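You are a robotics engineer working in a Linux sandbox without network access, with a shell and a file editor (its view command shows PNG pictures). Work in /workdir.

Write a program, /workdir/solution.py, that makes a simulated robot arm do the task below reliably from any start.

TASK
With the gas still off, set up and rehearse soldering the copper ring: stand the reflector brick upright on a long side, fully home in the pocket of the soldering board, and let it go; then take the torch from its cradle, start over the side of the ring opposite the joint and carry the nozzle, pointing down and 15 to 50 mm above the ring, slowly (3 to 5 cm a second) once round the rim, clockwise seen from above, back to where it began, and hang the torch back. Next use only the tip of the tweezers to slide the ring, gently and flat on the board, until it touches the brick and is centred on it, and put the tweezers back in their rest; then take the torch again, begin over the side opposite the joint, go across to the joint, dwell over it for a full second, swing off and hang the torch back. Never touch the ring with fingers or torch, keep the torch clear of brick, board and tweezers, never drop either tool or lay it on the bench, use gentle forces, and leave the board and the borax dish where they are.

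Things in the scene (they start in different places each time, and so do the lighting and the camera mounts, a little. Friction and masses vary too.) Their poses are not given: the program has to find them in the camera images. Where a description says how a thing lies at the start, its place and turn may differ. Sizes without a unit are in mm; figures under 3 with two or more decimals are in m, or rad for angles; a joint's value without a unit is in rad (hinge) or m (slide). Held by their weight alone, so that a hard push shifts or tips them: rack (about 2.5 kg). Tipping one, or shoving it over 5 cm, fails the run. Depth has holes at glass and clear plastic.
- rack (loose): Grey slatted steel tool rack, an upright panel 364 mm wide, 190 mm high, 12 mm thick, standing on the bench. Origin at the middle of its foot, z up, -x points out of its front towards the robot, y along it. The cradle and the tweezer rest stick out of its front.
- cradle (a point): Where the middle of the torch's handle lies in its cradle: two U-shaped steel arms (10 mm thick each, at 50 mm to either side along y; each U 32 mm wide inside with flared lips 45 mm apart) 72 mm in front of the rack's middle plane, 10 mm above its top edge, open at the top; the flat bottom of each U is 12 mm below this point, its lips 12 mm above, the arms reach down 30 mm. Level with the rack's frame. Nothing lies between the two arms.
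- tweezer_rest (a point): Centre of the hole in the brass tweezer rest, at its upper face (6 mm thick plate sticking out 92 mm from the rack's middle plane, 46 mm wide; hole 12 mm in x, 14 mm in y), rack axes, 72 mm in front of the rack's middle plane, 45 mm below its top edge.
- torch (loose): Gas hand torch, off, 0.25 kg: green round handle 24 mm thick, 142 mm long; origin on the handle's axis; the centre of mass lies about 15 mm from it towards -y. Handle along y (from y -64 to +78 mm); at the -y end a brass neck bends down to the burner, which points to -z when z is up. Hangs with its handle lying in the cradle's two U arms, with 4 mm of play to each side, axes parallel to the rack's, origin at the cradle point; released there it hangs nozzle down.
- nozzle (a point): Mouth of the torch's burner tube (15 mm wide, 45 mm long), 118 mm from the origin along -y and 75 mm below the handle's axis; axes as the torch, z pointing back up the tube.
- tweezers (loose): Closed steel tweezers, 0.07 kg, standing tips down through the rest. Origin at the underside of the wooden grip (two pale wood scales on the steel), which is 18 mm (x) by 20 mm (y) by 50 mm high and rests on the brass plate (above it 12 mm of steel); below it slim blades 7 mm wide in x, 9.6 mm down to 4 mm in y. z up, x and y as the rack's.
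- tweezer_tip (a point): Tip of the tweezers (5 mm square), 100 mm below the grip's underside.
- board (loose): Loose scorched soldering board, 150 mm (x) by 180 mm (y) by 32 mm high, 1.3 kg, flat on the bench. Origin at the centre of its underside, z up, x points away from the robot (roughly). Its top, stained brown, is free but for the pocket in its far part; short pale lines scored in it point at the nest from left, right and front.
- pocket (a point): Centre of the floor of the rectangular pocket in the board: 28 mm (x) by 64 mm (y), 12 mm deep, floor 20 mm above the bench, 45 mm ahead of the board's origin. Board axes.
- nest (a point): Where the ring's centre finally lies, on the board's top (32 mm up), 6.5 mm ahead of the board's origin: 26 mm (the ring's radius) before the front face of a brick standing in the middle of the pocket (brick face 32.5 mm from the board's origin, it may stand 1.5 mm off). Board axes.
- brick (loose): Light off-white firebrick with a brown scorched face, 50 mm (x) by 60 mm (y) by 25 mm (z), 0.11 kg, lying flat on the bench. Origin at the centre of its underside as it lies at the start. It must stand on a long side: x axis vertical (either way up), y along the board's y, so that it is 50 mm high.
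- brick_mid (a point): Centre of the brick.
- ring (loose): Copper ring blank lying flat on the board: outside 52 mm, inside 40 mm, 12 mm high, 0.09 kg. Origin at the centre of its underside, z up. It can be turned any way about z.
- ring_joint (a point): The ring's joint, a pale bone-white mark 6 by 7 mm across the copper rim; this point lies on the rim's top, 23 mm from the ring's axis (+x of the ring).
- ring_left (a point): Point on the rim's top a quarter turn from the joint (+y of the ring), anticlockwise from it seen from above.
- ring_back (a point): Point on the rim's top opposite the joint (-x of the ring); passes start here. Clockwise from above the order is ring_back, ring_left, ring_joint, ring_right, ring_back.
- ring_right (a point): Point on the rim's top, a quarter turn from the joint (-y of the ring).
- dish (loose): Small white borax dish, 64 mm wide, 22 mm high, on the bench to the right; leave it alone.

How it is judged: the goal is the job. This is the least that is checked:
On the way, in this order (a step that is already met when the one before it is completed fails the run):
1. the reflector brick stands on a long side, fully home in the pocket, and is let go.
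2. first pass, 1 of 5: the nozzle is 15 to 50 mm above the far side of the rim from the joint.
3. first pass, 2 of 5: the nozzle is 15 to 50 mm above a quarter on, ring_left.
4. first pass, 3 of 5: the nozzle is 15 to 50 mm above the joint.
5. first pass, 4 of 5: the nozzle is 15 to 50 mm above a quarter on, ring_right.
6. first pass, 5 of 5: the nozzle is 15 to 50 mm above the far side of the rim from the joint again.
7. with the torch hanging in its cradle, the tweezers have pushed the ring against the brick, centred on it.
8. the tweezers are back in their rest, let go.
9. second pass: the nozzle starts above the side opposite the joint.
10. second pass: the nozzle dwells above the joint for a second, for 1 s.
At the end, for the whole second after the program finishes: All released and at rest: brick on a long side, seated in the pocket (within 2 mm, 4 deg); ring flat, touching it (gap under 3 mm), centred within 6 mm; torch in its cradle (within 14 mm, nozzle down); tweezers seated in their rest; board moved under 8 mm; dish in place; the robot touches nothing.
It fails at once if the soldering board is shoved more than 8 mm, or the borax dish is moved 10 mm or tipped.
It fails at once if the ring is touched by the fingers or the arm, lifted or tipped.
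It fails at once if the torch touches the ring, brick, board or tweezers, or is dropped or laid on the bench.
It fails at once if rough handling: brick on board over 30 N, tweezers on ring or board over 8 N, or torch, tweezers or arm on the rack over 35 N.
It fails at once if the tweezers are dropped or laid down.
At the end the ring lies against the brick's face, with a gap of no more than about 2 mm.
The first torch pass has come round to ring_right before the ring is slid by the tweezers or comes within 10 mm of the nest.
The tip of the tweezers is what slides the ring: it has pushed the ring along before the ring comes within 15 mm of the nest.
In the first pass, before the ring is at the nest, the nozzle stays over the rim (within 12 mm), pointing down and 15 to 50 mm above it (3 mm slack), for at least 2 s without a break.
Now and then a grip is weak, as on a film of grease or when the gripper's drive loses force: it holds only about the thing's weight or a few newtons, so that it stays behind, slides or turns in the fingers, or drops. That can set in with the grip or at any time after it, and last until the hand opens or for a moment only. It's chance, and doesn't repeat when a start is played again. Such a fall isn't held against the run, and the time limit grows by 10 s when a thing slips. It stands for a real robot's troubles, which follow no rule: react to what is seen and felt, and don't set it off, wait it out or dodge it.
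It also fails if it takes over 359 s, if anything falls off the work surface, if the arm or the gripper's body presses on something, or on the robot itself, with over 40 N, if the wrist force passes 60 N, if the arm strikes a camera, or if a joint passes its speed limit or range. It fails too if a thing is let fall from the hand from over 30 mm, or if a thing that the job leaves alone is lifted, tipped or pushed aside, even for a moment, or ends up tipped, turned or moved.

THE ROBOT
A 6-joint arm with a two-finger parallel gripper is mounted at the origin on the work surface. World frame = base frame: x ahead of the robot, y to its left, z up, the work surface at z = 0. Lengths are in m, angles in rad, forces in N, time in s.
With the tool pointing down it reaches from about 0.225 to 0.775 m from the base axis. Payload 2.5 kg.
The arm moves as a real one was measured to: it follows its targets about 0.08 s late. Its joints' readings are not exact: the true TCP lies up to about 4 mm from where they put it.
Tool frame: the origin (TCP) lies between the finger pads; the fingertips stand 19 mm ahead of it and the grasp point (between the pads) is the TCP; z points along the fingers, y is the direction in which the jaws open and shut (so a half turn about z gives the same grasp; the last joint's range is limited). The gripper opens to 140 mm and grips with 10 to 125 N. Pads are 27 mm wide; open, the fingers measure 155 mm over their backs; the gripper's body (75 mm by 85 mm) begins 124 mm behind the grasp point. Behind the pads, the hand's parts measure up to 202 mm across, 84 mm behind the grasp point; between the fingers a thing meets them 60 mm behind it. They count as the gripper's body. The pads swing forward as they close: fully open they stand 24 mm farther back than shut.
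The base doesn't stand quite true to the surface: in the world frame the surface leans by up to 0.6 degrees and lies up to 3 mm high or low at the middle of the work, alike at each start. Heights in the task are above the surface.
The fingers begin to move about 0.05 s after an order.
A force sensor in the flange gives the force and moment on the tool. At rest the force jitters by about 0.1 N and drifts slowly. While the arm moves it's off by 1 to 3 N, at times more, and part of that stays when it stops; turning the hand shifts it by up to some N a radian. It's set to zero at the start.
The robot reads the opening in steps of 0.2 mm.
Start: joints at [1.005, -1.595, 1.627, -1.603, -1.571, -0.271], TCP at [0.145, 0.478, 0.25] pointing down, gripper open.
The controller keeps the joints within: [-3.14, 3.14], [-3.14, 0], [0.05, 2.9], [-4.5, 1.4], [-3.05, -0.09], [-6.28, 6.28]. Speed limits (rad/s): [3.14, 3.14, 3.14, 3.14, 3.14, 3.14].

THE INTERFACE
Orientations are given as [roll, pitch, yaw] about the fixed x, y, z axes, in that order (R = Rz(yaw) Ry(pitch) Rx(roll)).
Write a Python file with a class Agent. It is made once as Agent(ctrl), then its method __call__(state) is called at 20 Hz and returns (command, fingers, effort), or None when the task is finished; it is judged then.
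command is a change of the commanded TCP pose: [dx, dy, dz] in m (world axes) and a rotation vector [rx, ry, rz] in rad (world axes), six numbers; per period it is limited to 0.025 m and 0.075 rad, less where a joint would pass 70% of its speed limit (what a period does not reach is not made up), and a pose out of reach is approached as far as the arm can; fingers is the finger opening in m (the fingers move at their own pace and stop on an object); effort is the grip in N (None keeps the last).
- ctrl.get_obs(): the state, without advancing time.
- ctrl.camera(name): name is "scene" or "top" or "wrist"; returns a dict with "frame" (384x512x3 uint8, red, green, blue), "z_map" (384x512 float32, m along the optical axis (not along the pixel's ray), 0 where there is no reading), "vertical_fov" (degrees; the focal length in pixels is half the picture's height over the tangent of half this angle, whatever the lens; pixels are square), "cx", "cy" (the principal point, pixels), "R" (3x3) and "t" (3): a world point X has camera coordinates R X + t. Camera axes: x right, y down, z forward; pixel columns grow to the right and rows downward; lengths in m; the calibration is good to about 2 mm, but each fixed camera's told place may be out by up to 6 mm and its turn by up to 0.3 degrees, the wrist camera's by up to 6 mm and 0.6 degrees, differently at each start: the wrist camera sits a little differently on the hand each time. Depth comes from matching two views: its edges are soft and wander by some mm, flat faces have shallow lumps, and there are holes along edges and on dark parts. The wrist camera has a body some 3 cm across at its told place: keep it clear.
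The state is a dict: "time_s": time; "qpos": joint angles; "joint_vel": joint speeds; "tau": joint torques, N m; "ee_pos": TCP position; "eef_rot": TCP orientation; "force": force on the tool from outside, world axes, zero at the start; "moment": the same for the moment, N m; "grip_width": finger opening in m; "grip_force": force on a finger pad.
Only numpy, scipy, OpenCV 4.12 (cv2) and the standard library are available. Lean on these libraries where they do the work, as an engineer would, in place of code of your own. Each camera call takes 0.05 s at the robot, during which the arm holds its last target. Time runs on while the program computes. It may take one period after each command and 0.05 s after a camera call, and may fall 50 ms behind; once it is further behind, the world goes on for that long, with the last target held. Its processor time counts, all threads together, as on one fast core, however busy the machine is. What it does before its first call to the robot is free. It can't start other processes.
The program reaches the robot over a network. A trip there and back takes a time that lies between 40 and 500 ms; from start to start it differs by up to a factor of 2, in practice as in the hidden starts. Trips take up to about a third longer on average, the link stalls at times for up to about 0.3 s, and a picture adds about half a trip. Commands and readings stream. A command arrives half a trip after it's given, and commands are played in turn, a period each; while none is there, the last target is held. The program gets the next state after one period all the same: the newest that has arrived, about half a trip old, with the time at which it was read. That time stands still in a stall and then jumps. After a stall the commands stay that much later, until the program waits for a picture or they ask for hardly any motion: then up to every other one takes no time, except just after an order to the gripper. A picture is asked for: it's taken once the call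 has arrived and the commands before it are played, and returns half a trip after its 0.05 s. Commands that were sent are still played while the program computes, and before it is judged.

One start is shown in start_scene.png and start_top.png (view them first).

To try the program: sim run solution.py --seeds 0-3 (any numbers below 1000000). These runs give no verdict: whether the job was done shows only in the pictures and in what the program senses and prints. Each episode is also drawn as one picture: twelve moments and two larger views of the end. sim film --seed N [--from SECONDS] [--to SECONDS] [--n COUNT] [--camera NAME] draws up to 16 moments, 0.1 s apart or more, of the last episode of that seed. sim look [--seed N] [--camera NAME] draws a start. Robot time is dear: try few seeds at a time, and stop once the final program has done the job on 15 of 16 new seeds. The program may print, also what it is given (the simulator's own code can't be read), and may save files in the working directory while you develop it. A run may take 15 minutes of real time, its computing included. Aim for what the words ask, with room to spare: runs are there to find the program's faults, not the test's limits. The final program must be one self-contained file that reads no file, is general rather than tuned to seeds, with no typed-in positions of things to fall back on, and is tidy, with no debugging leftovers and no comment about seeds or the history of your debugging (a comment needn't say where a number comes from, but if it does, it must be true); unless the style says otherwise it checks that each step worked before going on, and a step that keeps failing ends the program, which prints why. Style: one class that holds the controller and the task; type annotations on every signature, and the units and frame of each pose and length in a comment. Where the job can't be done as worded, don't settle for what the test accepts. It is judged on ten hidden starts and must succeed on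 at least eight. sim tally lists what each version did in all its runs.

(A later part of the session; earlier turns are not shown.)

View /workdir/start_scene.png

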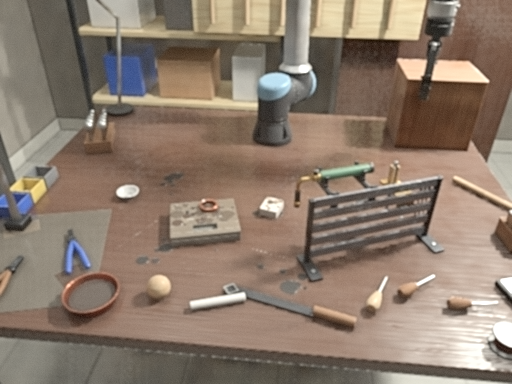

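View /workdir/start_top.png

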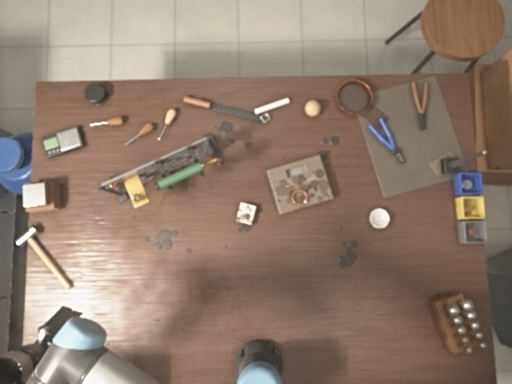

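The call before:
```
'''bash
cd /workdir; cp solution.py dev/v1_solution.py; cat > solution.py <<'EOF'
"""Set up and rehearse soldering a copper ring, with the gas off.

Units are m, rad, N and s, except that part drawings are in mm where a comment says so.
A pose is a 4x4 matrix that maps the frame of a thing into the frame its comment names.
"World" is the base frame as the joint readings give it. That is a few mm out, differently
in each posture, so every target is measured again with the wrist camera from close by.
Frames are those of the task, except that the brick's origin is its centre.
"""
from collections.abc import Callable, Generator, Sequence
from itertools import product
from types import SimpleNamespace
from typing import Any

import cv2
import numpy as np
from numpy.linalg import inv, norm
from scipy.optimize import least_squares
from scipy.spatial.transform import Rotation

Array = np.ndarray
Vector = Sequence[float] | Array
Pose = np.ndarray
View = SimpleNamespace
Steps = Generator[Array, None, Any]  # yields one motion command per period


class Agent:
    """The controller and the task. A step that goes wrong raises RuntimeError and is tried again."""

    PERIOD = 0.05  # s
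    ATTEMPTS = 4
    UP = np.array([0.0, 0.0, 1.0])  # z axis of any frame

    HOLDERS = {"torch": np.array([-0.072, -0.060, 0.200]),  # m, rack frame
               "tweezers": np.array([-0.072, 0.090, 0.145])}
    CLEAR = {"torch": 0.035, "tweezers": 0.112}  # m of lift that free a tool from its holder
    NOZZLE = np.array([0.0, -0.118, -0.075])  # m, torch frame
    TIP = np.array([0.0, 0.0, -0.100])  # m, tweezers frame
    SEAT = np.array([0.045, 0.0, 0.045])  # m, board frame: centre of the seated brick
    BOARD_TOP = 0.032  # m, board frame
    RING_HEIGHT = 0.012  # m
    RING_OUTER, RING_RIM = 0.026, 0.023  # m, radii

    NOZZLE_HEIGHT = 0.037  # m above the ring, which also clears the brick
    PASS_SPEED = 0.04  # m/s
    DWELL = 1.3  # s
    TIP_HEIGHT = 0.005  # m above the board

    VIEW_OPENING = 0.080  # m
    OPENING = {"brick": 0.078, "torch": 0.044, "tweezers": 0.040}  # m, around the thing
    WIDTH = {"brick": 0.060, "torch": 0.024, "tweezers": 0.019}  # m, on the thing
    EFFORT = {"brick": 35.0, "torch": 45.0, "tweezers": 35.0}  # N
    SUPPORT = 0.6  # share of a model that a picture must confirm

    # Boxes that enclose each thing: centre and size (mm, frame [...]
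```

        yield from self._set_fingers(self.OPENING[name])
        yield from self._move(self.target @ self._pose((0, 0, -0.055)), 0.12)

    def _let_go(self) -> None:
        self.poses[self.held] = self._tcp() @ self.in_hand
        self.held, self.held_width, self.watch_force = None, None, False

    def _carrying(self, pose: Pose) -> Pose:
        """TCP pose (world) that puts the held thing at `pose` (world)."""
        return pose @ inv(self.in_hand)

    def _inspect(self) -> Generator[Array, None, View]:
        """Measure how the held thing sits in the hand: between flat pads it can only slide,
        turn about the jaw axis or, being round, roll."""
        view = yield from self._look()
        name, before = self.held, view.tcp @ self.in_hand
        axes = [view.tcp[:3, 1]] + ([before[:3, 1]] if name == "torch" else [])
        pose, support = self._best_fit(view, name, [before], axes)
        if support < 0.7 or self._shift(name, before, pose) > 0.004:
            pose, support = self._best_fit(view, name, [
                view.tcp @ self._pose((0, 0, slide), (0, turn, 0)) @ self.in_hand
                for slide in (0, 0.01, 0.02, 0.03) for turn in np.radians([0, 7, -7, 15, -15, 25, -25, 40, -40, 60, -60])], axes)
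        if support < self.SUPPORT:
            raise RuntimeError(f"the {name} cannot be made out in the hand")
        self.in_hand = inv(view.tcp) @ pose
        return view

    def _check_hold(self) -> Generator[Array, None, View]:
        """Inspect the held thing, which must not have moved in the hand."""
        before = self.in_hand
        view = yield from self._inspect()
        if self._shift(self.held, before, self.in_hand) > 0.007:
            raise RuntimeError(f"the {self.held} moved in the hand")
        return view

    def _shift(self, name: str, a: Pose, b: Pose) -> float:
        """Farthest (m) that any part of a thing moves between two poses in the same frame."""
        return float(norm(self._apply(a, self.shells[name]) - self._apply(b, self.shells[name]), axis=1).max())

    def _recover(self) -> Steps:
        """After trouble, empty the hand and get a tool that is out back into its holder."""
        self.held_width, self.watch_force = None, False
        yield from self._settle()
        if self.held and self.state["grip_width"] < 0.004:
            self._say(f"the {self.held} left the hand")
            self._let_go()
        if self.held:
            self.held_width = self.state["grip_width"]
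            yield from self._inspect()
            lowest = self._apply(self.target @ self.in_hand, self.shells[self.held])[:, 2].min()  # m, world
            if self.held == "brick" or norm(self._from_home(self.held, self.target @ self.in_hand)[:2]) > 0.03:
                yield from self._move(self._raised(self.target, max(0.08 - lowest, 0.0)), 0.08)
            if self.held == "brick":
                yield from self._set_brick_down()
        elif self.target[2, 3] < 0.26:
            yield from self._move(self.target @ self._pose((0, 0, -0.06)), 0.1)
        if self.tool_out:
            yield from self._stow()
            yield from self._view_board()

    def _set_brick_down(self) -> Steps:
        """Put the brick back where it first lay, to be gripped anew."""
        yield from self._travel(self._raised(self.brick_pick, 0.07) @ self._pose((0, 0, -0.05)))
        yield from self._move(self._raised(self.brick_pick, 0.04), 0.1)
        yield from self._inspect()
        lying, hanging = (self._apply(self.brick_pick @ in_hand, self.shells["brick"])[:, 2].min()
                          for in_hand in (inv(self._brick_grasp()), self.in_hand))  # m, world
        down = self._raised(self.brick_pick, max(lying - hanging, 0.0))
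        yield from self._creep([(self._raised(down, 0.005), 0.03), (down, 0.005)], 3.0)
        yield from self._release()

    def _search(self, name: str, near: Array) -> Steps:
        """Look for a loose thing from above, starting at `near` (m, world)."""
        self.opening = self.VIEW_OPENING
        self.poses.pop(name, None)
        try:
            for dx, dy in ((-0.07, 0), (-0.2, 0), (0.05, 0), (-0.07, 0.17), (-0.07, -0.17)):  # m, world
                place = near[:2] + (dx, dy)
                yield from self._travel(self._hand((*place * np.clip(norm(place), 0.3, 0.68) / norm(place), 0.26), 0.0))
                view = yield from self._look()
                strays = self._strays(view)
                pose, support = self._best_fit(view, name, self._guess_loose(view, name, strays))
                if support >= self.SUPPORT:
                    self.poses[name] = pose
                    points = view.points[strays & (view.points[..., 2] < 0.06)][::5]
                    self.clutter = points[self._gaps(points, self._hull(name, pose)) > 0.008]
                    return
            raise RuntimeError(f"the {name} cannot be found")
        finally:
            self.poses.setdefault(name, self._pose((near[0], near[1], 0)))

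    # ------------------------------------------------------------------ motion

    def _tcp(self) -> Pose:
        """Measured TCP pose, world."""
        return self._pose(self.state["ee_pos"], Rotation.from_euler("xyz", self.state["eef_rot"]).as_rotvec())

    def _tick(self, goal: Pose) -> Steps:
        """Command the TCP pose `goal` (world) for one period, and watch the grip."""
        turn = Rotation.from_matrix(goal[:3, :3] @ self.target[:3, :3].T).as_rotvec()
        command = np.r_[goal[:3, 3] - self.target[:3, 3], turn]
        self.target = goal
        self.yaw += self._wrap(self._split(goal)[0] - self.yaw)
        yield command
        if self.held_width is not None and abs(self.state["grip_width"] - self.held_width) > 0.004:
            raise RuntimeError(f"the {self.held} slipped")
        if self.watch_force and self.state["grip_force"] < 0.4 * self.effort:
            raise RuntimeError(f"the grip on the {self.held} went weak")

    def _wait(self, seconds: float) -> Steps:
        end = self.state["time_s"] + seconds
        while self.state["time_s"] < end:
            yield from self._tick(self.target)

    def _settle(self) -> Steps:
        """Wait until the readings show the arm at its target, or show that it gets no nearer."""
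        deadline = self.state["time_s"] + 1.5
        while self.state["time_s"] < deadline:
            yield from self._tick(self.target)
            distance, angle = self._apart(self._tcp(), self.target)
            if distance < 0.0006 and angle < 0.003 and max(abs(self.state["joint_vel"])) < 0.008:
                return

    def _between(self, start: Pose, goal: Pose, shares: Vector) -> list[Pose]:
        """TCP poses (world) at the given shares of the straight way from `start` to `goal` (world)."""
        (yaw0, lean0), (yaw1, lean1) = self._split(start), self._split(goal)
        yaw0 = self.yaw + self._wrap(yaw0 - self.yaw)
        yaw1 = yaw0 + self._wrap(yaw1 - yaw0)
        if abs(yaw1) > 4.0 and abs(yaw1 - yaw0) > 0.3:  # go the long way round rather than wind up the last joint
            yaw1 = self._wrap(yaw1)
        return [self._pose(start[:3, 3] + u * (goal[:3, 3] - start[:3, 3]), lean0 + u * (lean1 - lean0))
                @ self._hand((0, 0, 0), yaw0 + u * (yaw1 - yaw0)) for u in shares]

    def _extent(self, start: Pose, goal: Pose) -> tuple[float, float]:
        """Length (m) and turn (rad) of the way between two TCP poses (world)."""
        distance, angle = self._apart(start, self._between(start, goal, [0.25])[0])
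        return 4 * distance, 4 * angle

    def _move(self, goal: Pose, speed: float) -> Steps:
        """Move smoothly in a straight line to the TCP pose `goal` (world), at up to `speed` m/s."""
        distance, angle = self._extent(self.target, goal)
        if distance < 1e-5 and angle < 1e-4:
            return
        seconds = max(1.5 * distance / speed, 1.5 * angle / 1.2, np.sqrt(6 * distance / 0.8), np.sqrt(6 * angle / 3.0))
        u = np.linspace(0, 1, int(seconds / self.PERIOD) + 2)[1:]
        for pose in self._between(self.target, goal, u * u * (3 - 2 * u)):
            yield from self._tick(pose)

    def _creep(self, stages: list[tuple[Pose, float]], limit: float) -> Generator[Array, None, bool]:
        """Move through TCP poses (world), each at its speed (m/s), unless the force against the motion
        rises by `limit` N: then return to where that began. Tell whether the end was reached."""
        start, goal = self.target, stages[-1][0]
        way = goal[:3, 3] - start[:3, 3]
        if norm(way) < 0.0005:
            return True
        path = [start]
        for pose, speed in stages:
            count = int(self._apart(path[-1], pose)[0] / speed / self.PERIOD) + 1
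            path += self._between(path[-1], pose, np.linspace(0, 1, count + 1)[1:])
        yield from self._settle()
        against: list[float] = []  # N, including the sensor's offset
        free = start
        for step, pose in enumerate([start] * 3 + path + [goal] * 25):
            yield from self._tick(pose)
            against.append(-self.state["force"] @ way / norm(way))
            rise = np.array(against[-2:]) - np.mean(against[:7])
            if rise.min() > limit or rise[-1] > 2.5 * limit:
                yield from self._move(free, 0.1)
                yield from self._settle()
                return False
            if rise[-1] < limit:
                free = self._tcp()
            if step > len(path) + 8 and self._apart(self._tcp(), goal)[0] < 0.0006:
                break
        return True

    def _travel(self, goal: Pose) -> Steps:
        """Go to the TCP pose `goal` (world) by the shortest route that keeps clear of things."""
        obstacles = self._obstacles(self.held)
        routes = [[goal]] + [[self._raised(end, max(level - end[2, 3], 0.0)) for end in (self.target, goal)] + [goal]
                             for level in np.arange(min(self.target[2, 3], goal[2, 3]) + 0.04, 0.45, 0.05)]
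        best, least = routes[0], np.inf
        for route in routes:
            legs = [(start, end, *self._extent(start, end)) for start, end in zip([self.target] + route, route)]
            cost = sum(2 * distance for _, _, distance, _ in legs)
            for start, end, distance, angle in legs:
                if cost < least:
                    for pose in self._between(start, end, np.linspace(0, 1, int(distance / 0.02 + angle / 0.2) + 2)[1:]):
                        boxes = self._hand_boxes(pose, max(self.opening, self.WIDTH.get(self.held, 0.0)))
                        boxes += self._hull(self.held, pose @ self.in_hand) if self.held else []
                        gap = min(self._gaps(obstacles, boxes).min(), self._lowest(boxes) - 0.01)  # m
                        cost += 10 * max(1 - gap / 0.025, 0.0) ** 4
            if cost < least:
                best, least = route, cost
        for pose in best:
            yield from self._move(pose, 0.22 if self.held else 0.3)
        for _ in range(3):
            yield from self._settle()
            if self._apart(self._tcp(), goal)[0] < 0.001:
                return
            self.target = self._tcp()  # the controller clipped part of the way
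            yield from self._move(goal, 0.1)
        raise RuntimeError("the arm cannot reach its goal")

    def _set_fingers(self, opening: float) -> Steps:
        """Order an opening (m) and wait until the fingers have moved and stopped."""
        self.opening = opening
        start, history = self.state["time_s"], []
        while self.state["time_s"] < start + 3.0:
            yield from self._tick(self.target)
            history.append((self.state["time_s"], self.state["grip_width"]))
            recent = [width for time, width in history if time > history[-1][0] - 0.22]
            moved = abs(history[-1][1] - history[0][1]) > 0.002 or abs(history[-1][1] - opening) < 0.001
            if moved and len(recent) > 2 and np.ptp(recent) < 0.0003:
                return

    # ------------------------------------------------------------------ room to move
    # A placed box is a pair: its pose (world) and its half size (m).

    def _hull(self, name: str, pose: Pose) -> list[tuple[Pose, Array]]:
        """Placed boxes of a thing at `pose` (world)."""
        return [(pose @ self._pose(np.divide(centre, 1000)), np.divide(size, 2000)) for centre, size in self.HULLS[name]]

    def _hand_boxes(self, tcp: Pose, opening: float, closes_to: float = 0.0) -> list[tuple[Pose, Array]]:
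        """Placed boxes of the hand at `tcp` (world), while it goes from `opening` to `closes_to` (m)."""
        tip = 0.019 - 0.024 * (closes_to / 0.14) ** 2.4  # the pads stand back as they open
        parts = [(0, 0.0135, opening / 2 + 0.0075, -0.046, tip),  # x, half x, half y, z from, z to (m, tool frame)
                 (0, 0.019, opening / 2 + 0.028, -0.070, -0.046),
                 (0, 0.019, opening * 0.27 + 0.064, -0.135, -0.070),
                 (0, 0.045, 0.045, -0.380, -0.124),
                 (0.069, 0.025, 0.030, -0.230, -0.180)]
        return [(tcp @ self._pose((x, 0, (back + front) / 2)), np.array([half_x, half_y, (front - back) / 2]))
                for x, half_x, half_y, back, front in parts]

    def _obstacles(self, ignore: str | None) -> Array:
        """Points on the known things (m, world)."""
        return np.vstack([self._apply(self.poses[name], self.shells[name])
                          for name in self.HULLS if name in self.poses and name != ignore])

    def _gaps(self, points: Array, boxes: list[tuple[Pose, Array]]) -> Array:
        """How far (m) each of `points` (m, world) is from the nearest placed box; negative inside."""
        local = [abs(pose[:3, :3].T @ (points - pose[:3, 3]).T) - half[:, None] for pose, half in boxes]
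        return np.max(local, axis=1).min(axis=0)

    @staticmethod
    def _lowest(boxes: list[tuple[Pose, Array]]) -> float:
        """Height (m, world) of the lowest corner of placed boxes."""
        return float(min(pose[2, 3] - abs(pose[2, :3]) @ half for pose, half in boxes))

    def _feasible(self, tcp: Pose, name: str, obstacles: Array, floor: float) -> bool:
        """Whether the hand can open and close on a thing at `tcp` (world), and come and go, without
        meeting `obstacles` (m, world) or the height `floor` (m, world)."""
        boxes = self._hand_boxes(tcp, self.OPENING[name], self.WIDTH[name])
        if tcp[2, 2] > -0.53 or self._lowest(boxes) < floor + 0.002:
            return False
        way = [tcp, self._raised(tcp, 0.03), tcp @ self._pose((0, 0, -0.055)), tcp @ self._pose((0, 0, -0.11))]
        return all(self._reachable(pose) for pose in way[:3]) and all(
            self._gaps(obstacles, self._hand_boxes(pose, self.OPENING[name], self.WIDTH[name])).min() > 0.002 for pose in way)

    def _reachable(self, tcp: Pose) -> bool:
        """Whether the elbow is neither stretched out nor folded up at the TCP pose `tcp` (world)."""
        wrist = tcp[:3, 3] - 0.3244 * tcp[:3, 2]  # m, world; the lengths are those of the arm's links
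        if norm(wrist[:2]) < 0.2:
            return False
        pan = np.arctan2(wrist[1], wrist[0]) - np.arcsin(0.1333 / norm(wrist[:2]))
        side = np.array([-np.sin(pan), np.cos(pan), 0.0])
        link = np.cross(tcp[:3, 2], side)
        return bool(0.16 < norm(wrist - 0.0997 * link / norm(link) - 0.1333 * side - 0.1625 * self.UP) < 0.805)

    # ------------------------------------------------------------------ cameras

    def _look(self) -> Generator[Array, None, View]:
        yield from self._settle()
        picture = self.ctrl.camera("wrist")
        yield from self._tick(self.target)
        return self._view(picture)

    def _told_pose(self, picture: dict[str, Any]) -> Pose:
        """Camera pose (world) as the robot tells it."""
        return inv(self._pose(picture["t"], Rotation.from_matrix(picture["R"]).as_rotvec()))

    def _view(self, picture: dict[str, Any], wrist: bool = True) -> View:
        """A picture with its camera and TCP poses (world) and a point per pixel (m, world, NaN at holes)."""
        camera, depth = self._told_pose(picture), picture["z_map"]
        tcp = camera @ inv(self.mount)
        if wrist:
            camera, depth = tcp @ self.mount_error @ self.mount, depth * self.depth_scale
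        focal = depth.shape[0] / 2 / np.tan(np.radians(picture["vertical_fov"]) / 2)  # pixels
        centre = np.array([picture["cx"], picture["cy"]])  # pixels
        rays = np.dstack([(np.dstack(np.indices(depth.shape)[::-1]) - centre) / focal, np.ones(depth.shape)])
        return View(picture=picture, camera=camera, tcp=tcp, focal=focal, centre=centre,
                    points=self._apply(camera, rays * np.where(depth > 0, depth, np.nan)[..., None]),
                    colour=cv2.GaussianBlur(picture["frame"].astype(np.float32), (0, 0), 0.6),
                    nearest=cv2.erode(np.where(depth > 0, depth, 9).astype(np.float32), np.ones((5, 5))))

    def _project(self, view: View, points: Array) -> tuple[Array, Array]:
        """Pixels (column, row) and depths (m) of `points` (m, world)."""
        local = self._apply(inv(view.camera), points)
        return (local[..., :2] / local[..., 2:] * view.focal + view.centre).astype(np.float32), local[..., 2]

    def _calibrate(self, pictures: list[dict[str, Any]]) -> None:
        """Find the wrist camera's true mount and depth scale, from views of the board and of the fingers."""
        corners = np.array([(x, y, self.BOARD_TOP) for x in (-0.075, 0.075) for y in (-0.09, 0.09)])  # m, board frame
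        for _ in range(2):
            views, seen = [self._view(picture) for picture in pictures], []
            for view in views:
                self._measure(view, "board", [self._guess_board(view, 0.003)])
                seen.append(self._apply(inv(view.camera) @ self.poses["board"], corners))  # m, camera frame

            def spread(x: Array) -> Array:
                mount = self._pose((x[0], x[1], 0), (x[2], x[3], 0)) @ self.mount_error @ self.mount
                world = np.array([self._apply(view.tcp @ mount, points * (1 + x[4])) for view, points in zip(views, seen)])
                return (world - world.mean(axis=0)).ravel()

            best = least_squares(spread, np.zeros(5))
            if best.fun.std() > 0.001:
                raise RuntimeError("the views of the board disagree")
            self.mount_error = self._pose((*best.x[:2], 0), (*best.x[2:4], 0)) @ self.mount_error
            self.depth_scale *= 1 + best.x[4]
        # Turning shows neither a shift along the tool axis nor a twist about it. The fingers do: at
        # VIEW_OPENING they have side faces at x = 0.0115 and ledges at z = -0.0687 (m, tool frame).
        view = self._view(pictures[-1])
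        hand = self._apply(inv(view.tcp), view.points).reshape(-1, 3)
        sides = [hand[np.all(abs(hand - (0.0115, y, -0.092)) < (0.002, 0.03, 0.017), axis=1)] for y in (-0.05, 0.05)]
        ledges = hand[np.all(abs(abs(hand) - (0, 0.057, 0.0687)) < (0.004, 0.003, 0.010), axis=1)]
        if min(map(len, sides + [ledges])) < 50:
            raise RuntimeError("the fingers are not seen where they should be")
        span = np.median(sides[1], axis=0) - np.median(sides[0], axis=0)
        self.mount_error = self._pose((0, 0, -0.0687 - np.median(ledges[:, 2])), (0, 0, span[0] / span[1])) @ self.mount_error
        view = self._view(pictures[-1])
        self._measure(view, "board", [self._guess_board(view, 0.003)])

    # ------------------------------------------------------------------ first guesses

    def _heights(self, view: View) -> Array:
        """Height of each pixel's point above the bench (m); NaN out of the arm's range."""
        points = view.points
        radius = np.hypot(points[..., 0], points[..., 1])
        near = (radius > 0.2) & (radius < 0.85) & (points[..., 0] > 0.15)
        bench = points[near & (abs(points[..., 2]) < 0.025)][::20]
        plane = least_squares(lambda p: bench[:, :2] @ p[:2] + p[2] - bench[:, 2], (0, 0, np.median(bench[:, 2])),
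                              loss="cauchy", f_scale=0.002).x
        return np.where(near, points[..., 2] - points[..., :2] @ plane[:2] - plane[2], np.nan)

    def _strays(self, view: View) -> Array:
        """Mask of the pixels that stand above the bench and belong neither to the hand nor to a known thing."""
        mask = (self._heights(view) > 0.004) & (self._apply(inv(view.tcp), view.points)[..., 2] > 0.025)
        known = [box for name in self.HULLS if name in self.poses for box in self._hull(name, self.poses[name])]
        mask[mask] = self._gaps(view.points[mask], known) > 0.004
        return mask

    @staticmethod
    def _blobs(view: View, mask: Array, least: int) -> list[Array]:
        """Points (m, world) of each connected part of `mask` with at least `least` pixels, largest first."""
        _, labels, stats, _ = cv2.connectedComponentsWithStats(cv2.medianBlur(mask.astype(np.uint8), 3), connectivity=4)
        areas = stats[1:, cv2.CC_STAT_AREA]
        return [view.points[(labels == i + 1) & mask] for i in np.argsort(-areas) if areas[i] >= least]

    def _rectangle(self, points: Array, normal: Array) -> tuple[Pose, Array]:
        """Pose (world, y along the long side) and sides (m) of the rectangle around `points` (m, world)
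        that lie in a plane with the upward unit vector `normal` (world)."""
        plane = self._pose(np.median(points, axis=0), Rotation.align_vectors(normal, self.UP)[0].as_rotvec())
        local = self._apply(inv(plane), points)
        centre, sides, degrees = cv2.minAreaRect((local[:, :2] * 1000).astype(np.float32))
        angle = np.arctan(np.tan(np.radians(degrees + (90 if sides[0] > sides[1] else 0))))
        return plane @ self._pose((*np.divide(centre, 1000), np.median(local[:, 2])), (0, 0, angle)), np.sort(sides) / 1000

    def _along(self, points: Array) -> Pose:
        """Frame (world) at the middle of `points` (m, world), with y along them and z upwards."""
        axis = np.linalg.svd(points - points.mean(axis=0), full_matrices=False)[2][0]
        across = np.cross(axis, self.UP) / norm(axis[:2])
        pose = self._pose(points.mean(axis=0))
        pose[:3, :3] = np.c_[across, axis, np.cross(across, axis)]
        return pose

    def _level(self, pose: Pose) -> Pose:
        """`pose` (world) with z straight up and y pointing to the robot's left rather than its right."""
        return self._pose(pose[:3, 3], (0, 0, np.arctan(-pose[0, 1] / pose[1, 1])))

    def _guess_board(self, view: View, slack: float) -> Pose:
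        """Rough pose (world) of the board, from the points within `slack` m of the height of its top."""
        for points in self._blobs(view, abs(self._heights(view) - self.BOARD_TOP) < slack, 1000):
            top, sides = self._rectangle(points, self.UP)
            if np.all(abs(sides - (0.15, 0.18)) < 10 * slack):
                return self._raised(top, -self.BOARD_TOP)
        raise RuntimeError("the board is not seen")

    def _handles(self, view: View) -> list[Pose]:
        """Rough poses (world) of things like the torch's green handle: y along it, either way, z upwards."""
        red, green, blue = np.moveaxis(view.colour, 2, 0)
        handles = []
        for points in self._blobs(view, (green > 1.12 * red + 3) & (green > blue) & (self._heights(view) > 0.008), 80):
            frame = self._along(points[abs(points[:, 2] - np.median(points[:, 2])) < 0.03])
            local = self._apply(inv(frame), points)
            local = local[norm(local[:, ::2], axis=1) < 0.02]
            if len(local) > 50 and 0.04 < np.ptp(local[:, 1]) < 0.16:
                handles.append(self._along(self._apply(frame, local)) @ self._pose((0, 0, -0.009)))
        return handles

    def _guess_handle(self, view: View) -> Pose:
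        """Rough pose (world) of the handle of the hanging torch, which is the highest green thing."""
        handles = self._handles(view)
        if not handles:
            raise RuntimeError("the torch is not seen")
        return max(handles, key=lambda pose: pose[2, 3])

    def _guess_loose(self, view: View, name: str, strays: Array) -> list[Pose]:
        """Poses (world) that a thing lying among the `strays` (a pixel mask) may have."""
        if name == "torch":
            return [handle @ self._pose(turn=(0, 0, end)) @ self._pose((0, y, 0), (0, roll, 0))
                    for handle in self._handles(view)[:2] for end in (0, np.pi)
                    for roll in (1.5, -1.5, 0.8, -0.8, 0.0) for y in (0, 0.014, -0.014)]
        guesses = []
        for points in self._blobs(view, strays, 150)[:8]:
            if name == "brick":
                face, sides = self._largest_face(points)
                for size, turn in (((0.05, 0.06, 0.025), 0.0), ((0.025, 0.06, 0.05), np.pi / 2)):  # m; flat or standing
                    if np.all(abs(sides - size[:2]) < 0.012):
                        guesses.append(face @ self._pose((0, 0, -size[2] / 2), (0, turn, 0)))
                continue
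            for end in (0, np.pi):  # the tweezers' head may be at either end
                frame = self._along(points) @ self._pose(turn=(0, 0, end))
                local = self._apply(inv(frame), points)
                grip = local[abs(local[:, 1].max() - 0.037 - local[:, 1]) < 0.02]
                if len(grip) > 80 and np.ptp(grip[:, 0]) < 0.035:
                    centre = (np.median(grip[:, 0]), local[:, 1].max() - 0.037, np.percentile(grip[:, 2], 70) - 0.0095)
                    guesses += [frame @ self._pose(centre, (pitch - np.pi / 2, 0, 0)) @ self._pose((0, 0, -0.025), (0, 0, roll))
                                for pitch in (0.0, -0.07) for roll in (0, np.pi / 2)]
        return guesses

    def _largest_face(self, points: Array) -> tuple[Pose, Array]:
        """Pose (world) and sides (m) of the rectangle around the largest flat part of `points` (m, world)."""
        corners = np.random.default_rng(0).choice(points, (60, 3))
        normals = np.cross(corners[:, 1] - corners[:, 0], corners[:, 2] - corners[:, 0])
        normals /= norm(normals, axis=1, keepdims=True) + 1e-12
        inliers = (abs(points @ normals.T - np.sum(corners[:, 0] * normals, axis=1)) < 0.002) & normals.any(axis=1)
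        face = points[inliers[:, inliers.sum(axis=0).argmax()]]
        normal = np.linalg.svd(face - face.mean(axis=0), full_matrices=False)[2][2]
        return self._rectangle(face, np.copysign(1, normal[2]) * normal)

    # ------------------------------------------------------------------ measuring

    def _measure(self, view: View, name: str, guesses: list[Pose] | None = None, axes: list[Array] | None = None) -> None:
        """Update the pose of a thing, starting from `guesses` (world) or from where it was last seen."""
        pose, support = self._best_fit(view, name, guesses or [self.poses[name]], axes)
        if support < self.SUPPORT:
            raise RuntimeError(f"the {name} is not seen where expected")
        self.poses[name] = pose

    def _best_fit(self, view: View, name: str, guesses: list[Pose], axes: list[Array] | None = None) -> tuple[Pose, float]:
        """Of the fits from `guesses` (world), the pose (world) that explains most, and its support."""
        fits = [self._fit(view, name, guess, axes) for guess in guesses]
        return max(fits, key=lambda fit: fit[2], default=(np.eye(4), 0.0))[:2]

    def _fit(self, view: View, name: str, pose: Pose, axes: list[Array] | None) -> tuple[Pose, float, float]:
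        """Fit a model's faces to the depth and its edges to the colour edges, starting at `pose` (world)
        and turning only about `axes` (world), if given. Returns the pose (world), its support (the share
        of the samples in sight that the picture confirms) and its score (confirmed less refuted samples)."""
        model = self.models[name]
        is_edge, is_limb = model[:, 9] > 0, model[:, 9] == 2
        size = np.array(view.nearest.shape[::-1])
        turns = np.eye(3) if axes is None else np.reshape(axes, (-1, 3)).T
        damping = np.diag([0.3] * 3 + [3e-4] * turns.shape[1])
        for gate in (0.007, 0.005, 0.003, 0.002, 0.002, 0.0015):  # m, farthest a match may lie
            points, normals = self._apply(pose, model[:, :3]), model[:, 3:6] @ pose[:3, :3].T
            rays = points - view.camera[:3, 3]
            rays /= norm(rays, axis=1, keepdims=True)
            facing = -np.sum(normals * rays, axis=1)
            pixels, depths = self._project(view, points)
            column, row = np.clip(np.rint(pixels), 0, size - 1).astype(int).T
            in_sight = (np.where(is_limb, abs(facing) < 0.09, facing > np.where(is_edge, 0.05, 0.15))
                        & np.all((pixels > 4) & (pixels < size - 5), axis=1)
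                        & (view.nearest[row, column] > depths - 0.02 - gate))
            misses = np.sum((view.points[row, column] - points) * normals, axis=1)  # m
            in_sight &= is_edge | np.isfinite(misses)
            edges = np.flatnonzero(in_sight & is_edge)
            if len(edges) < 10:
                return pose, 0.0, -np.inf
            across = np.cross(model[edges, 6:9] @ pose[:3, :3].T, rays[edges])
            normals[edges] = across / norm(across, axis=1, keepdims=True)
            misses[edges] = self._edge_offsets(view, points[edges], normals[edges], gate)
            matched = in_sight & (abs(misses) < gate)
            if matched.sum() < 30:
                return pose, 0.0, -np.inf
            pivot = points[matched].mean(axis=0)
            jacobian = np.c_[normals[matched], np.cross(points[matched] - pivot, normals[matched]) @ turns]
            change = np.zeros(len(damping))
            for _ in range(4):
                weighted = jacobian.T / (1 + ((misses[matched] - jacobian @ change) * 3 / gate) ** 2)
                change = np.linalg.solve(weighted @ jacobian + damping, weighted @ misses[matched])
            pose = self._pose(pivot + change[:3], turns @ change[3:]) @ self._pose(-pivot) @ pose
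        support = min((matched & kind).sum() / max((in_sight & kind).sum(), 20) for kind in (is_edge, ~is_edge))
        return pose, float(support), float(2 * matched.sum() - in_sight.sum())

    def _edge_offsets(self, view: View, points: Array, directions: Array, gate: float) -> Array:
        """Distance (m) from each of `points` (m, world) along its direction (world) to the
        strongest colour edge within `gate` m; infinite where there is none."""
        offsets = np.arange(-gate - 0.001, gate + 0.00101, 0.00025)  # m
        lines = self._project(view, points[:, None] + offsets[:, None] * directions[:, None])[0]
        profiles = cv2.remap(view.colour, lines[..., 0], lines[..., 1], cv2.INTER_CUBIC)
        contrast, offsets = norm(profiles[:, 6:] - profiles[:, :-6], axis=2), offsets[3:-3]
        peak = np.argmax(contrast * np.exp(-(offsets / gate) ** 2 / 4), axis=1)
        return np.where(contrast.max(axis=1) > 8, offsets[peak], np.inf)

    def _measure_work(self, view: View) -> None:
        """Update board, seated brick and ring; the brick must be home in the pocket."""
        self._measure(view, "board")
        seat = self.poses["board"] @ self._pose(self.SEAT)
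        self._measure(view, "seated brick", [seat], [seat[:3, 2]])
        if np.any(abs((inv(seat) @ self.poses["seated brick"])[:3, 3]) > (0.0022, 0.0027, 0.0015)):
            raise RuntimeError("the brick is not home in the pocket")
        self.poses["brick"] = self._raised_seat(0.0)
        self._measure_ring(view)

    def _measure_ring(self, view: View) -> None:
        """Update the ring's place. It keeps the board's axes until its joint is measured."""
        points = self._apply(inv(self.poses["board"]), view.points).reshape(-1, 3)  # m, board frame
        rim = points[np.all(abs(points - (-0.029, 0, 0.043)) < (0.056, 0.1, 0.003), axis=1), :2]
        if len(rim) < 100:
            raise RuntimeError("the ring is not seen on the board")
        centre = least_squares(lambda c: norm(rim - c, axis=1) - self.RING_RIM, np.median(rim, axis=0),
                               loss="cauchy", f_scale=0.003).x
        self._measure(view, "ring", [self.poses["board"] @ self._pose((*centre, self.BOARD_TOP))], [])
        centre = (inv(self.poses["board"]) @ self.poses["ring"])[:2, 3]  # m, board frame
        self.poses["ring"] = self.poses["board"] @ self._pose((*centre, self.BOARD_TOP))

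    def _measure_joint(self, view: View) -> bool:
        """Turn the ring's pose so that x points at the white mark on its rim; tell whether that stands out."""
        angles, radii = np.meshgrid(np.radians(np.arange(360)), self.RING_RIM + np.linspace(-0.0015, 0.0015, 4))
        rim = np.dstack([radii * np.cos(angles), radii * np.sin(angles), np.full(radii.shape, self.RING_HEIGHT)])
        pixels = self._project(view, self._apply(self.poses["ring"], rim))[0]
        colours = cv2.remap(view.colour, pixels[..., 0], pixels[..., 1], cv2.INTER_LINEAR)
        paleness = (colours[..., 2] / (colours[..., 0] + 10)).min(axis=0)  # blue over red
        paleness = np.mean([np.roll(paleness, shift) for shift in range(-8, 9)], axis=0)
        joint = int(paleness.argmax())
        self.poses["ring"] = self.poses["ring"] @ self._pose(turn=(0, 0, np.radians(joint)))
        return bool(paleness[joint] > 0.06 + np.roll(paleness, -joint)[25:-25].max())

    # ------------------------------------------------------------------ models
    # A model has a row per sample, in the frame of its thing: place (m), outward normal, direction
    # of the edge, and kind (0 face, 1 edge, 2 line on a round face that is an edge when seen side on).

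    def _make_models(self) -> dict[str, Array]:
        """Sizes in mm. The seated brick is only its top face, in the board's axes."""
        flat, box, tube = self._flat, self._box, self._tube
        pocket = flat((45, 0, 32), (14, 0, 0), (0, 32, 0))
        top = flat((0, 0, 32), (75, 0, 0), (0, 90, 0), 5)
        bare = (norm(top[:, :2] - (-0.015, 0), axis=1) > 0.05) & np.any(abs(top[:, :2] - (0.045, 0)) > (0.017, 0.035), axis=1)
        blades = [flat((0, side * 3.4, -50), (-side * 3.5, 0, 0), (0, side * 1.4, 50)) for side in (-1, 1)]
        blades += [flat((side * 3.5, 0, -50), (0, side * 3, 0), (0, 0, 50)) for side in (-1, 1)]
        parts = {
            "board": [top[bare | (top[:, 9] > 0)], pocket[pocket[:, 9] > 0]],
            "brick": [box((0, 0, 0), (50, 60, 25))],
            "seated brick": [flat((0, 0, 25), (12.5, 0, 0), (0, 30, 0))],
            "ring": [np.c_[self._circle((0, 0, 12), (0, 0, 1), radius)[:, :9], np.full(72, kind)]
                     for radius, kind in ((20, 1), (23, 0), (26, 1))],
            "rack": [flat((0, 0, 190), (4, 0, 0), (0, 162, 0)), flat((-50, 90, 145), (42, 0, 0), (0, 23, 0)),
                     flat((-30, -110, 180), (20, 0, 0), (0, 5, 0)), flat((-30, -10, 180), (20, 0, 0), (0, 5, 0))],
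            "torch": [tube((0, -64, 0), (0, 64, 0), 12), tube((0, 64, 0), (0, 78, 0), 12),
                      tube((0, -75, 9), (0, -75, 19), 6), tube((0, -110, 0), (0, -86, 0), 4.5),
                      tube((0, -118, -75), (0, -118, -30), 7.5)],
            "tweezers": [box((0, 0, 25), (18, 20, 50)), box((0, 0, 56), (10, 6, 12))] + blades,
        }
        return {name: np.vstack(rows) for name, rows in parts.items()}

    @staticmethod
    def _flat(centre: Vector, a: Vector, b: Vector, step: float = 3.0) -> Array:
        """Rectangle with half sides `a` and `b`, facing along a x b, sampled every `step` (all mm)."""
        centre, a, b = np.array([centre, a, b], dtype=float)
        normal = np.cross(a, b) / norm(a) / norm(b)

        def marks(half: Array, margin: float, pitch: float) -> Array:
            span = max(norm(half) - margin, 0.0)
            count = int(2 * span / pitch) + 1
            return np.linspace(-span, span, count)[:, None] * half / norm(half) * (count > 1)

        rows = [np.r_[(centre + i + j) / 1000, normal, 0, 0, 0, 0] for i in marks(a, 2.5, step) for j in marks(b, 2.5, step)]
        rows += [np.r_[(centre + i + side * other) / 1000, normal, along / norm(along), 1]
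                 for along, other in ((a, b), (b, a)) for side in (-1, 1) for i in marks(along, 1.5, max(2, step / 2))]
        return np.array(rows)

    def _box(self, centre: Vector, size: Vector, step: float = 3.0) -> Array:
        """Box (mm)."""
        half = np.diag(size) / 2
        return np.vstack([self._flat(centre + side * half[k], side * half[k - 2], half[k - 1], step)
                          for k in range(3) for side in (-1, 1)])

    @staticmethod
    def _circle(centre: Vector, axis: Vector, radius: float, count: int = 72) -> Array:
        """Circular edge (mm) of a face whose normal is the unit vector `axis`, at right angles to x."""
        angles = np.linspace(0, 2 * np.pi, count, endpoint=False)
        spokes = Rotation.from_rotvec(np.outer(angles, axis)).apply((1, 0, 0))
        return np.c_[(centre + radius * spokes) / 1000, np.tile(axis, (count, 1)), np.cross(axis, spokes), np.ones(count)]

    def _tube(self, start: Vector, end: Vector, radius: float) -> Array:
        """Cylinder (mm)."""
        length = norm(np.subtract(end, start))
        axis = np.subtract(end, start) / length
        rows = []
        for along in np.linspace(0, length, int(length / 3) + 1):
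            circle = self._circle(start + along * axis, axis, radius, 36)
            places, spokes = circle[:, :3], np.cross(circle[:, 6:9], axis)
            if along in (0, length):
                rows.append(np.c_[places, spokes + axis * (0.7 if along else -0.7), circle[:, 6:]][::2])
            else:
                rows.append(np.c_[places, spokes, np.tile(axis, (36, 1)), np.full(36, 2)])
                rows.append(np.c_[places, spokes, np.zeros((36, 4))][::2 if radius > 10 else 4])
        return np.vstack(rows)

    # ------------------------------------------------------------------ geometry

    @staticmethod
    def _pose(place: Vector = (0, 0, 0), turn: Vector = (0, 0, 0)) -> Pose:
        """Pose from a position (m) and a rotation vector (rad), both in the parent frame."""
        pose = np.eye(4)
        pose[:3, :3], pose[:3, 3] = cv2.Rodrigues(np.array(turn, dtype=float))[0], place
        return pose

    def _hand(self, place: Vector, yaw: float, tilt: float = 0.0) -> Pose:
        """TCP pose at `place` (m, any frame with z up), pointing down with the camera on the side `yaw`,
        then tilted about the jaw axis so that the fingers point `tilt` towards that side."""
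        return self._pose(place, (0, 0, yaw)) @ self._pose(turn=(0, -tilt, 0)) @ np.diag([1.0, -1.0, -1.0, 1.0])

    def _split(self, tcp: Pose) -> tuple[float, Array]:
        """Yaw of a TCP pose (world), and the rotation vector (world) by which it leans from pointing down."""
        axis = np.array([tcp[1, 2], -tcp[0, 2], 0.0])
        lean = axis * np.arctan2(norm(axis), -tcp[2, 2]) / max(norm(axis), 1e-12)
        upright = self._pose(turn=-lean) @ tcp
        return float(np.arctan2(upright[1, 0], upright[0, 0])), lean

    def _raised(self, pose: Pose, height: float) -> Pose:
        """`pose` shifted by `height` m along z of its parent frame."""
        return self._pose(height * self.UP) @ pose

    @staticmethod
    def _apply(pose: Pose, points: Vector) -> Array:
        """`points` (m, in the frame of `pose`) in its parent frame."""
        return np.asarray(points) @ pose[:3, :3].T + pose[:3, 3]

    @staticmethod
    def _apart(a: Pose, b: Pose) -> tuple[float, float]:
        """Distance (m) and angle (rad) between two poses in the same frame."""
        return float(norm(a[:3, 3] - b[:3, 3])), float(Rotation.from_matrix(a[:3, :3].T @ b[:3, :3]).magnitude())

    @staticmethod
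    def _wrap(angle: float) -> float:
        return (angle + np.pi) % (2 * np.pi) - np.pi
EOF
cat > dev/t2.py <<'EOF'
from off import *
import time
inv=np.linalg.inv
for key in('run_a_6174','run_a_16060'):
    D=load(key); t=time.time(); a=A(C()); print('init',time.time()-t,{k:len(v) for k,v in a.shells.items()}); a.mount,a.mount_error,a.depth_scale=D['cal']
    a.poses=dict(D['fits'][33][7]); a.poses['rack']=D['fits'][30][2]
    for i in (9,18,19,20,23):
        V=a._view(D['pics'][i]); a._measure_work(V); ok=a._measure_joint(V); print(i,show(inv(a.poses['board'])@a.poses['seated brick']),show(inv(a.poses['board'])@a.poses['ring']),ok,np.diff(a._ring_and_nest(),axis=0)*1000)
    a.poses['torch']=a._home('torch'); a.poses['tweezers']=a._home('tweezers'); a.poses.pop('brick')
    V=a._view(D['pics'][5]); t=time.time(); st=a._strays(V); g=a._guess_loose(V,'brick',st); T,q=a._best_fit(V,'brick',g); print(len(g),show(T),q,time.time()-t); a.poses['brick']=T
    pts=V.points[st & (V.points[...,2]<.06)][::5]; a.clutter=pts[a._gaps(pts,a._hull('brick',T))>.008]; print(len(a.clutter))
    for n in('brick','torch','tweezers'):
        t=time.time(); g=a._choose_grasp(n); print(n,show(g),show(a.poses[n]@g),time.time()-t)
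    for n,Ts in(('torch',[a._pose((.42,.1,.014),(0,0,y))@a._pose(turn=(0,r,0)) for y in(0,1.5,3) for r in(1.5,-1.5)]),('tweezers',[a._pose((.42,.15,.011),(0,0,y))@a._pose(turn=(np.pi/2,0,0))@a._pose(turn=(0,0,r)) for y in(0,1.5,3,-1.5) for r in(0,np.pi/2)])):
        a.clutter=np.empty((0,3)); a.poses['brick']=a._raised_seat(0)
        for T in Ts:
            a.poses[n]=T; t=time.time()
            try: g=a._choose_grasp(n); P=a._placing(n,inv(g)); print(n,show(T)[3:],'g',show(g),'tcpz',(T@g)[:3,2],'put',show(inv(a._home(n))@P),(P@g)[:3,2],'%.2f'%(time.time()-t))
            except RuntimeError as e: print(n,show(T),e,time.time()-t)
        a.poses[n]=a._home(n)
for key in ('ex6174','ex16060','ex19534'):
    d=load(key)['pics']; a=A(C()); a._calibrate([d[n] for n in('board_low','board1','board0','board5')])
    for n in('torch1','torch2'):
        view=a._view(d[n]); torch=a._level(a._guess_handle(view)); a._measure(view,"torch",[torch@a._pose((0,y,0)) for y in(0,.008,-.008)]); a._place_rack(a._level(a.poses['torch'])); print(show(a.poses['torch']),a._best_fit(view,"rack",[a.poses["rack"]@a._pose((0,y,0)) for y in(0,.006,-.006)])[1],end=' '); a._measure(view,"rack",[a.poses["rack"]@a._pose((0,y,0)) for y in(0,.006,-.006)]); print(show(a.poses['rack']))
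EOF
cd dev; python3 t2.py
```

```text
init 0.4145824909210205 {'board': 438, 'brick': 114, 'ring': 82, 'rack': 1139, 'torch': 302, 'tweezers': 148}
9 [44.32  0.01 44.7   0.    0.    0.59] [-24.85   1.55  32.     0.     0.   -28.  ] True [[30.68 -1.54]]
18 [44.41  0.46 44.69  0.    0.    0.27] [-24.89   2.18  32.     0.     0.   -28.  ] True [[30.8  -1.73]]
19 [44.5   0.46 44.71  0.    0.    0.7 ] [  0.25   2.19  32.     0.     0.   -31.  ] True [[ 5.75 -1.73]]
20 [44.49  0.24 44.58  0.    0.    0.14] [  4.91   0.62  32.     0.     0.   -32.  ] True [[ 1.08 -0.38]]
23 [44.22  0.13 44.7   0.    0.    0.48] [  4.86  -0.18  32.     0.     0.   -31.  ] True [[0.86 0.3 ]]
3 [421.4   28.04  14.77  -1.51   1.71 -86.95] 0.7960526315789473 0.08946990966796875
525
brick [ 14.   -0.   12.5 180.   45.   -0. ] [422.5   13.71  26.84 177.8   46.68 -88.51] 0.005812883377075195
torch [   0.06  -15.     -8.   -179.58    0.    -90.  ] [567.7  163.83 194.99 180.     0.13 -76.06] 0.08254051208496094
tweezers [  0.   0.  30. 180.   0. -90.] [527.77 323.97 178.37 179.58   0.13 -76.06] 0.00916433334350586
torch [ 0.   85.94  0.  ] g [-10.97 -15.     0.78 -94.06   0.   -90.  ] tcpz [-0.  0. -1.] put [ 0. -0. -0.  0. 30.  0.] [ 0.8   0.2  -0.57] 0.09
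torch [  0.   -85.94   0.  ] g [ 10.97   0.     0.78  94.06   0.   -90.  ] tcpz [ 0.  0. -1.] put [  0. -16.  -0.  -0. -60.   0.] [-0.43 -0.1  -0.9 ] 0.12
torch [-0.   85.94 85.94] g [-10.97 -15.     0.78 -94.06   0.   -90.  ] tcpz [ 0.  0. -1.] put [ 0. -0. -0.  0. 30.  0.] [ 0.8   0.2  -0.57] 0.09
torch [  0.   -85.94  85.94] g [ 10.97   0.     0.78  94.06   0.   -90.  ] tcpz [-0. -0. -1.] put [  0. -16.  -0.  -0. -60.   0.] [-0.43 -0.1  -0.9 ] 0.12
torch [ -0.    85.94 171.89] g [-10.97 -15.     0.78 -94.06   0.   -90.  ] tcpz [-0. -0. -1.] put [ 0. -0. -0.  0. 30.  0.] [ 0.8   0.2  -0.57] 0.09
torch [  0.   -85.94 171.89] g [ 10.97   0.     0.78  94.06   0.   -90.  ] tcpz [ 0.  0. -1.] put [  0. -16.  -0.  -0. -60.   0.] [-0.43 -0.1  -0.9 ] 0.12
tweezers [90.  0.  0.] g [   0.    16.5   30.  -180.   -45.   -90. ] tcpz [-0.    0.71 -0.71] put [ 0. -0.  0. -0.  0.  0.] [ 0.16 -0.69 -0.71] 0.01
tweezers [ 90. -90.   0.] g [ 16.5   0.   30.  180.  -45.  180. ] tcpz [-0.    0.71 -0.71] put [ 0. -0.  0.  0.  0. 90.] [ 0.16 -0.69 -0.71] 0.01
tweezers [420.   150.    11.    90.     0.    85.94] the tweezers cannot be gripped there 0.009761333465576172
tweezers [420.   150.    11.   175.94 -90.     0.  ] the tweezers cannot be gripped there 0.00979757308959961
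tweezers [420.   150.    11.    90.     0.   171.89] the tweezers cannot be gripped there 0.012724876403808594
tweezers [420.   150.    11.   -98.11 -90.     0.  ] the tweezers cannot be gripped there 0.01356816291809082
tweezers [420.   150.    11.    90.     0.   -85.94] the tweezers cannot be gripped there 0.007560014724731445
tweezers [420.   150.    11.     4.06 -90.     0.  ] the tweezers cannot be gripped there 0.0073394775390625
init 0.22609233856201172 {'board': 438, 'brick': 114, 'ring': 82, 'rack': 1139, 'torch': 302, 'tweezers': 148}
9 [44.03  0.09 44.79  0.    0.    0.73] [-40.23  -3.76  32.     0.     0.   -86.  ] True [[45.77  3.85]]
18 [44.23  0.3  44.45  0.    0.    0.68] [-40.04  -3.34  32.     0.     0.   -86.  ] True [[45.77  3.65]]
19 [44.2   0.18 44.5   0.    0.    0.61] [ -0.99  -0.81  32.     0.     0.   -85.  ] True [[6.69 0.99]]
20 [44.31  0.07 44.67  0.    0.    0.45] [  5.64   0.89  32.     0.     0.   -86.  ] True [[ 0.17 -0.83]]
23 [44.18  0.18 44.68  0.    0.    0.49] [  5.44   0.58  32.     0.     0.   -86.  ] True [[ 0.24 -0.4 ]]
3 [461.08 110.95  14.45  -1.13   0.97 -73.72] 0.8782894736842105 0.08433127403259277
476
brick [ 14.   -0.   12.5 180.   45.   -0. ] [465.3   97.38  26.71 178.37  45.96 -74.87] 0.004105329513549805
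torch [   0.11  -15.     -8.   -179.24    0.    -90.  ] [592.   242.86 195.52 180.     0.15 -65.24] 0.0800633430480957
tweezers [  0.   0.  30. 180.   0. -90.] [522.57 392.59 178.95 179.24   0.15 -65.24] 0.009145021438598633
torch [ 0.   85.94  0.  ] g [-10.97 -15.     0.78 -94.06   0.   -90.  ] tcpz [-0.  0. -1.] put [ 0.  0.  0.  0. 30.  0.] [ 0.74  0.35 -0.57] 0.08
torch [  0.   -85.94   0.  ] g [ 10.97   0.     0.78  94.06   0.   -90.  ] tcpz [ 0.  0. -1.] put [  0. -16.   0.  -0. -70.   0.] [-0.26 -0.12 -0.96] 0.12
torch [-0.   85.94 85.94] g [-10.97 -15.     0.78 -94.06   0.   -90.  ] tcpz [ 0.  0. -1.] put [ 0.  0.  0.  0. 30.  0.] [ 0.74  0.35 -0.57] 0.09
torch [  0.   -85.94  85.94] g [ 10.97   0.     0.78  94.06   0.   -90.  ] tcpz [-0. -0. -1.] put [  0. -16.   0.  -0. -70.   0.] [-0.26 -0.12 -0.96] 0.13
torch [ -0.    85.94 171.89] g [-10.97 -15.     0.78 -94.06   0.   -90.  ] tcpz [-0. -0. -1.] put [ 0.  0.  0.  0. 30.  0.] [ 0.74  0.35 -0.57] 0.11
torch [  0.   -85.94 171.89] g [ 10.97   0.     0.78  94.06   0.   -90.  ] tcpz [ 0.  0. -1.] put [  0. -16.   0.  -0. -70.   0.] [-0.26 -0.12 -0.96] 0.12
tweezers [90.  0.  0.] g [   0.    16.5   30.  -180.   -45.   -90. ] tcpz [-0.    0.71 -0.71] put [ 0.  0.  0. -0.  0.  0.] [ 0.29 -0.64 -0.71] 0.01
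tweezers [ 90. -90.   0.] g [ 16.5   0.   30.  180.  -45.  180. ] tcpz [-0.    0.71 -0.71] put [ 0.  0.  0.  0.  0. 90.] [ 0.29 -0.64 -0.71] 0.01
tweezers [420.   150.    11.    90.     0.    85.94] the tweezers cannot be gripped there 0.010833024978637695
tweezers [420.   150.    11.   175.94 -90.     0.  ] the tweezers cannot be gripped there 0.011122465133666992
tweezers [ 90.     0.   171.89] g [   0.    16.5   30.  -180.   -45.   -90. ] tcpz [-0.1  -0.7  -0.71] put [ 0.  0.  0. -0.  0.  0.] [ 0.29 -0.64 -0.71] 0.01
tweezers [-98.11 -90.     0.  ] g [ 16.5   0.   30.  180.  -45.  180. ] tcpz [-0.1  -0.7  -0.71] put [ 0.  0.  0.  0.  0. 90.] [ 0.29 -0.64 -0.71] 0.01
tweezers [420.   150.    11.    90.     0.   -85.94] the tweezers cannot be gripped there 0.007960319519042969
tweezers [420.   150.    11.     4.06 -90.     0.  ] the tweezers cannot be gripped there 0.007452249526977539
[563.61 183.8  202.74   0.     0.    14.45] 0.7808510638297872 [616.56 254.1    1.65   0.19   0.92  14.18]
[563.61 184.29 202.59   0.     0.    14.36] 0.7739130434782608 [617.9  254.39   1.95   0.05   0.49  14.43]
[585.47 257.68 202.56   0.     0.    24.9 ] 0.7918552036199095 [623.45 341.13   1.8    0.16   0.8   25.1 ]
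[585.43 258.03 202.59   0.     0.    24.9 ] 0.8517699115044248 [623.76 341.44   1.97   0.16   0.38  24.79]
[594.43 217.24 202.32   0.     0.    15.19] 0.7908496732026143 [647.01 290.18   1.49   0.07   0.67  15.05]
[594.39 217.63 202.3    0.     0.    15.31] 0.8477272727272728 [646.94 290.35   1.46   0.05   0.68  15.14]
<sys>:0: UserWarning: Gimbal lock detected. Setting third angle to zero since it is not possible to uniquely determine all angles.
```

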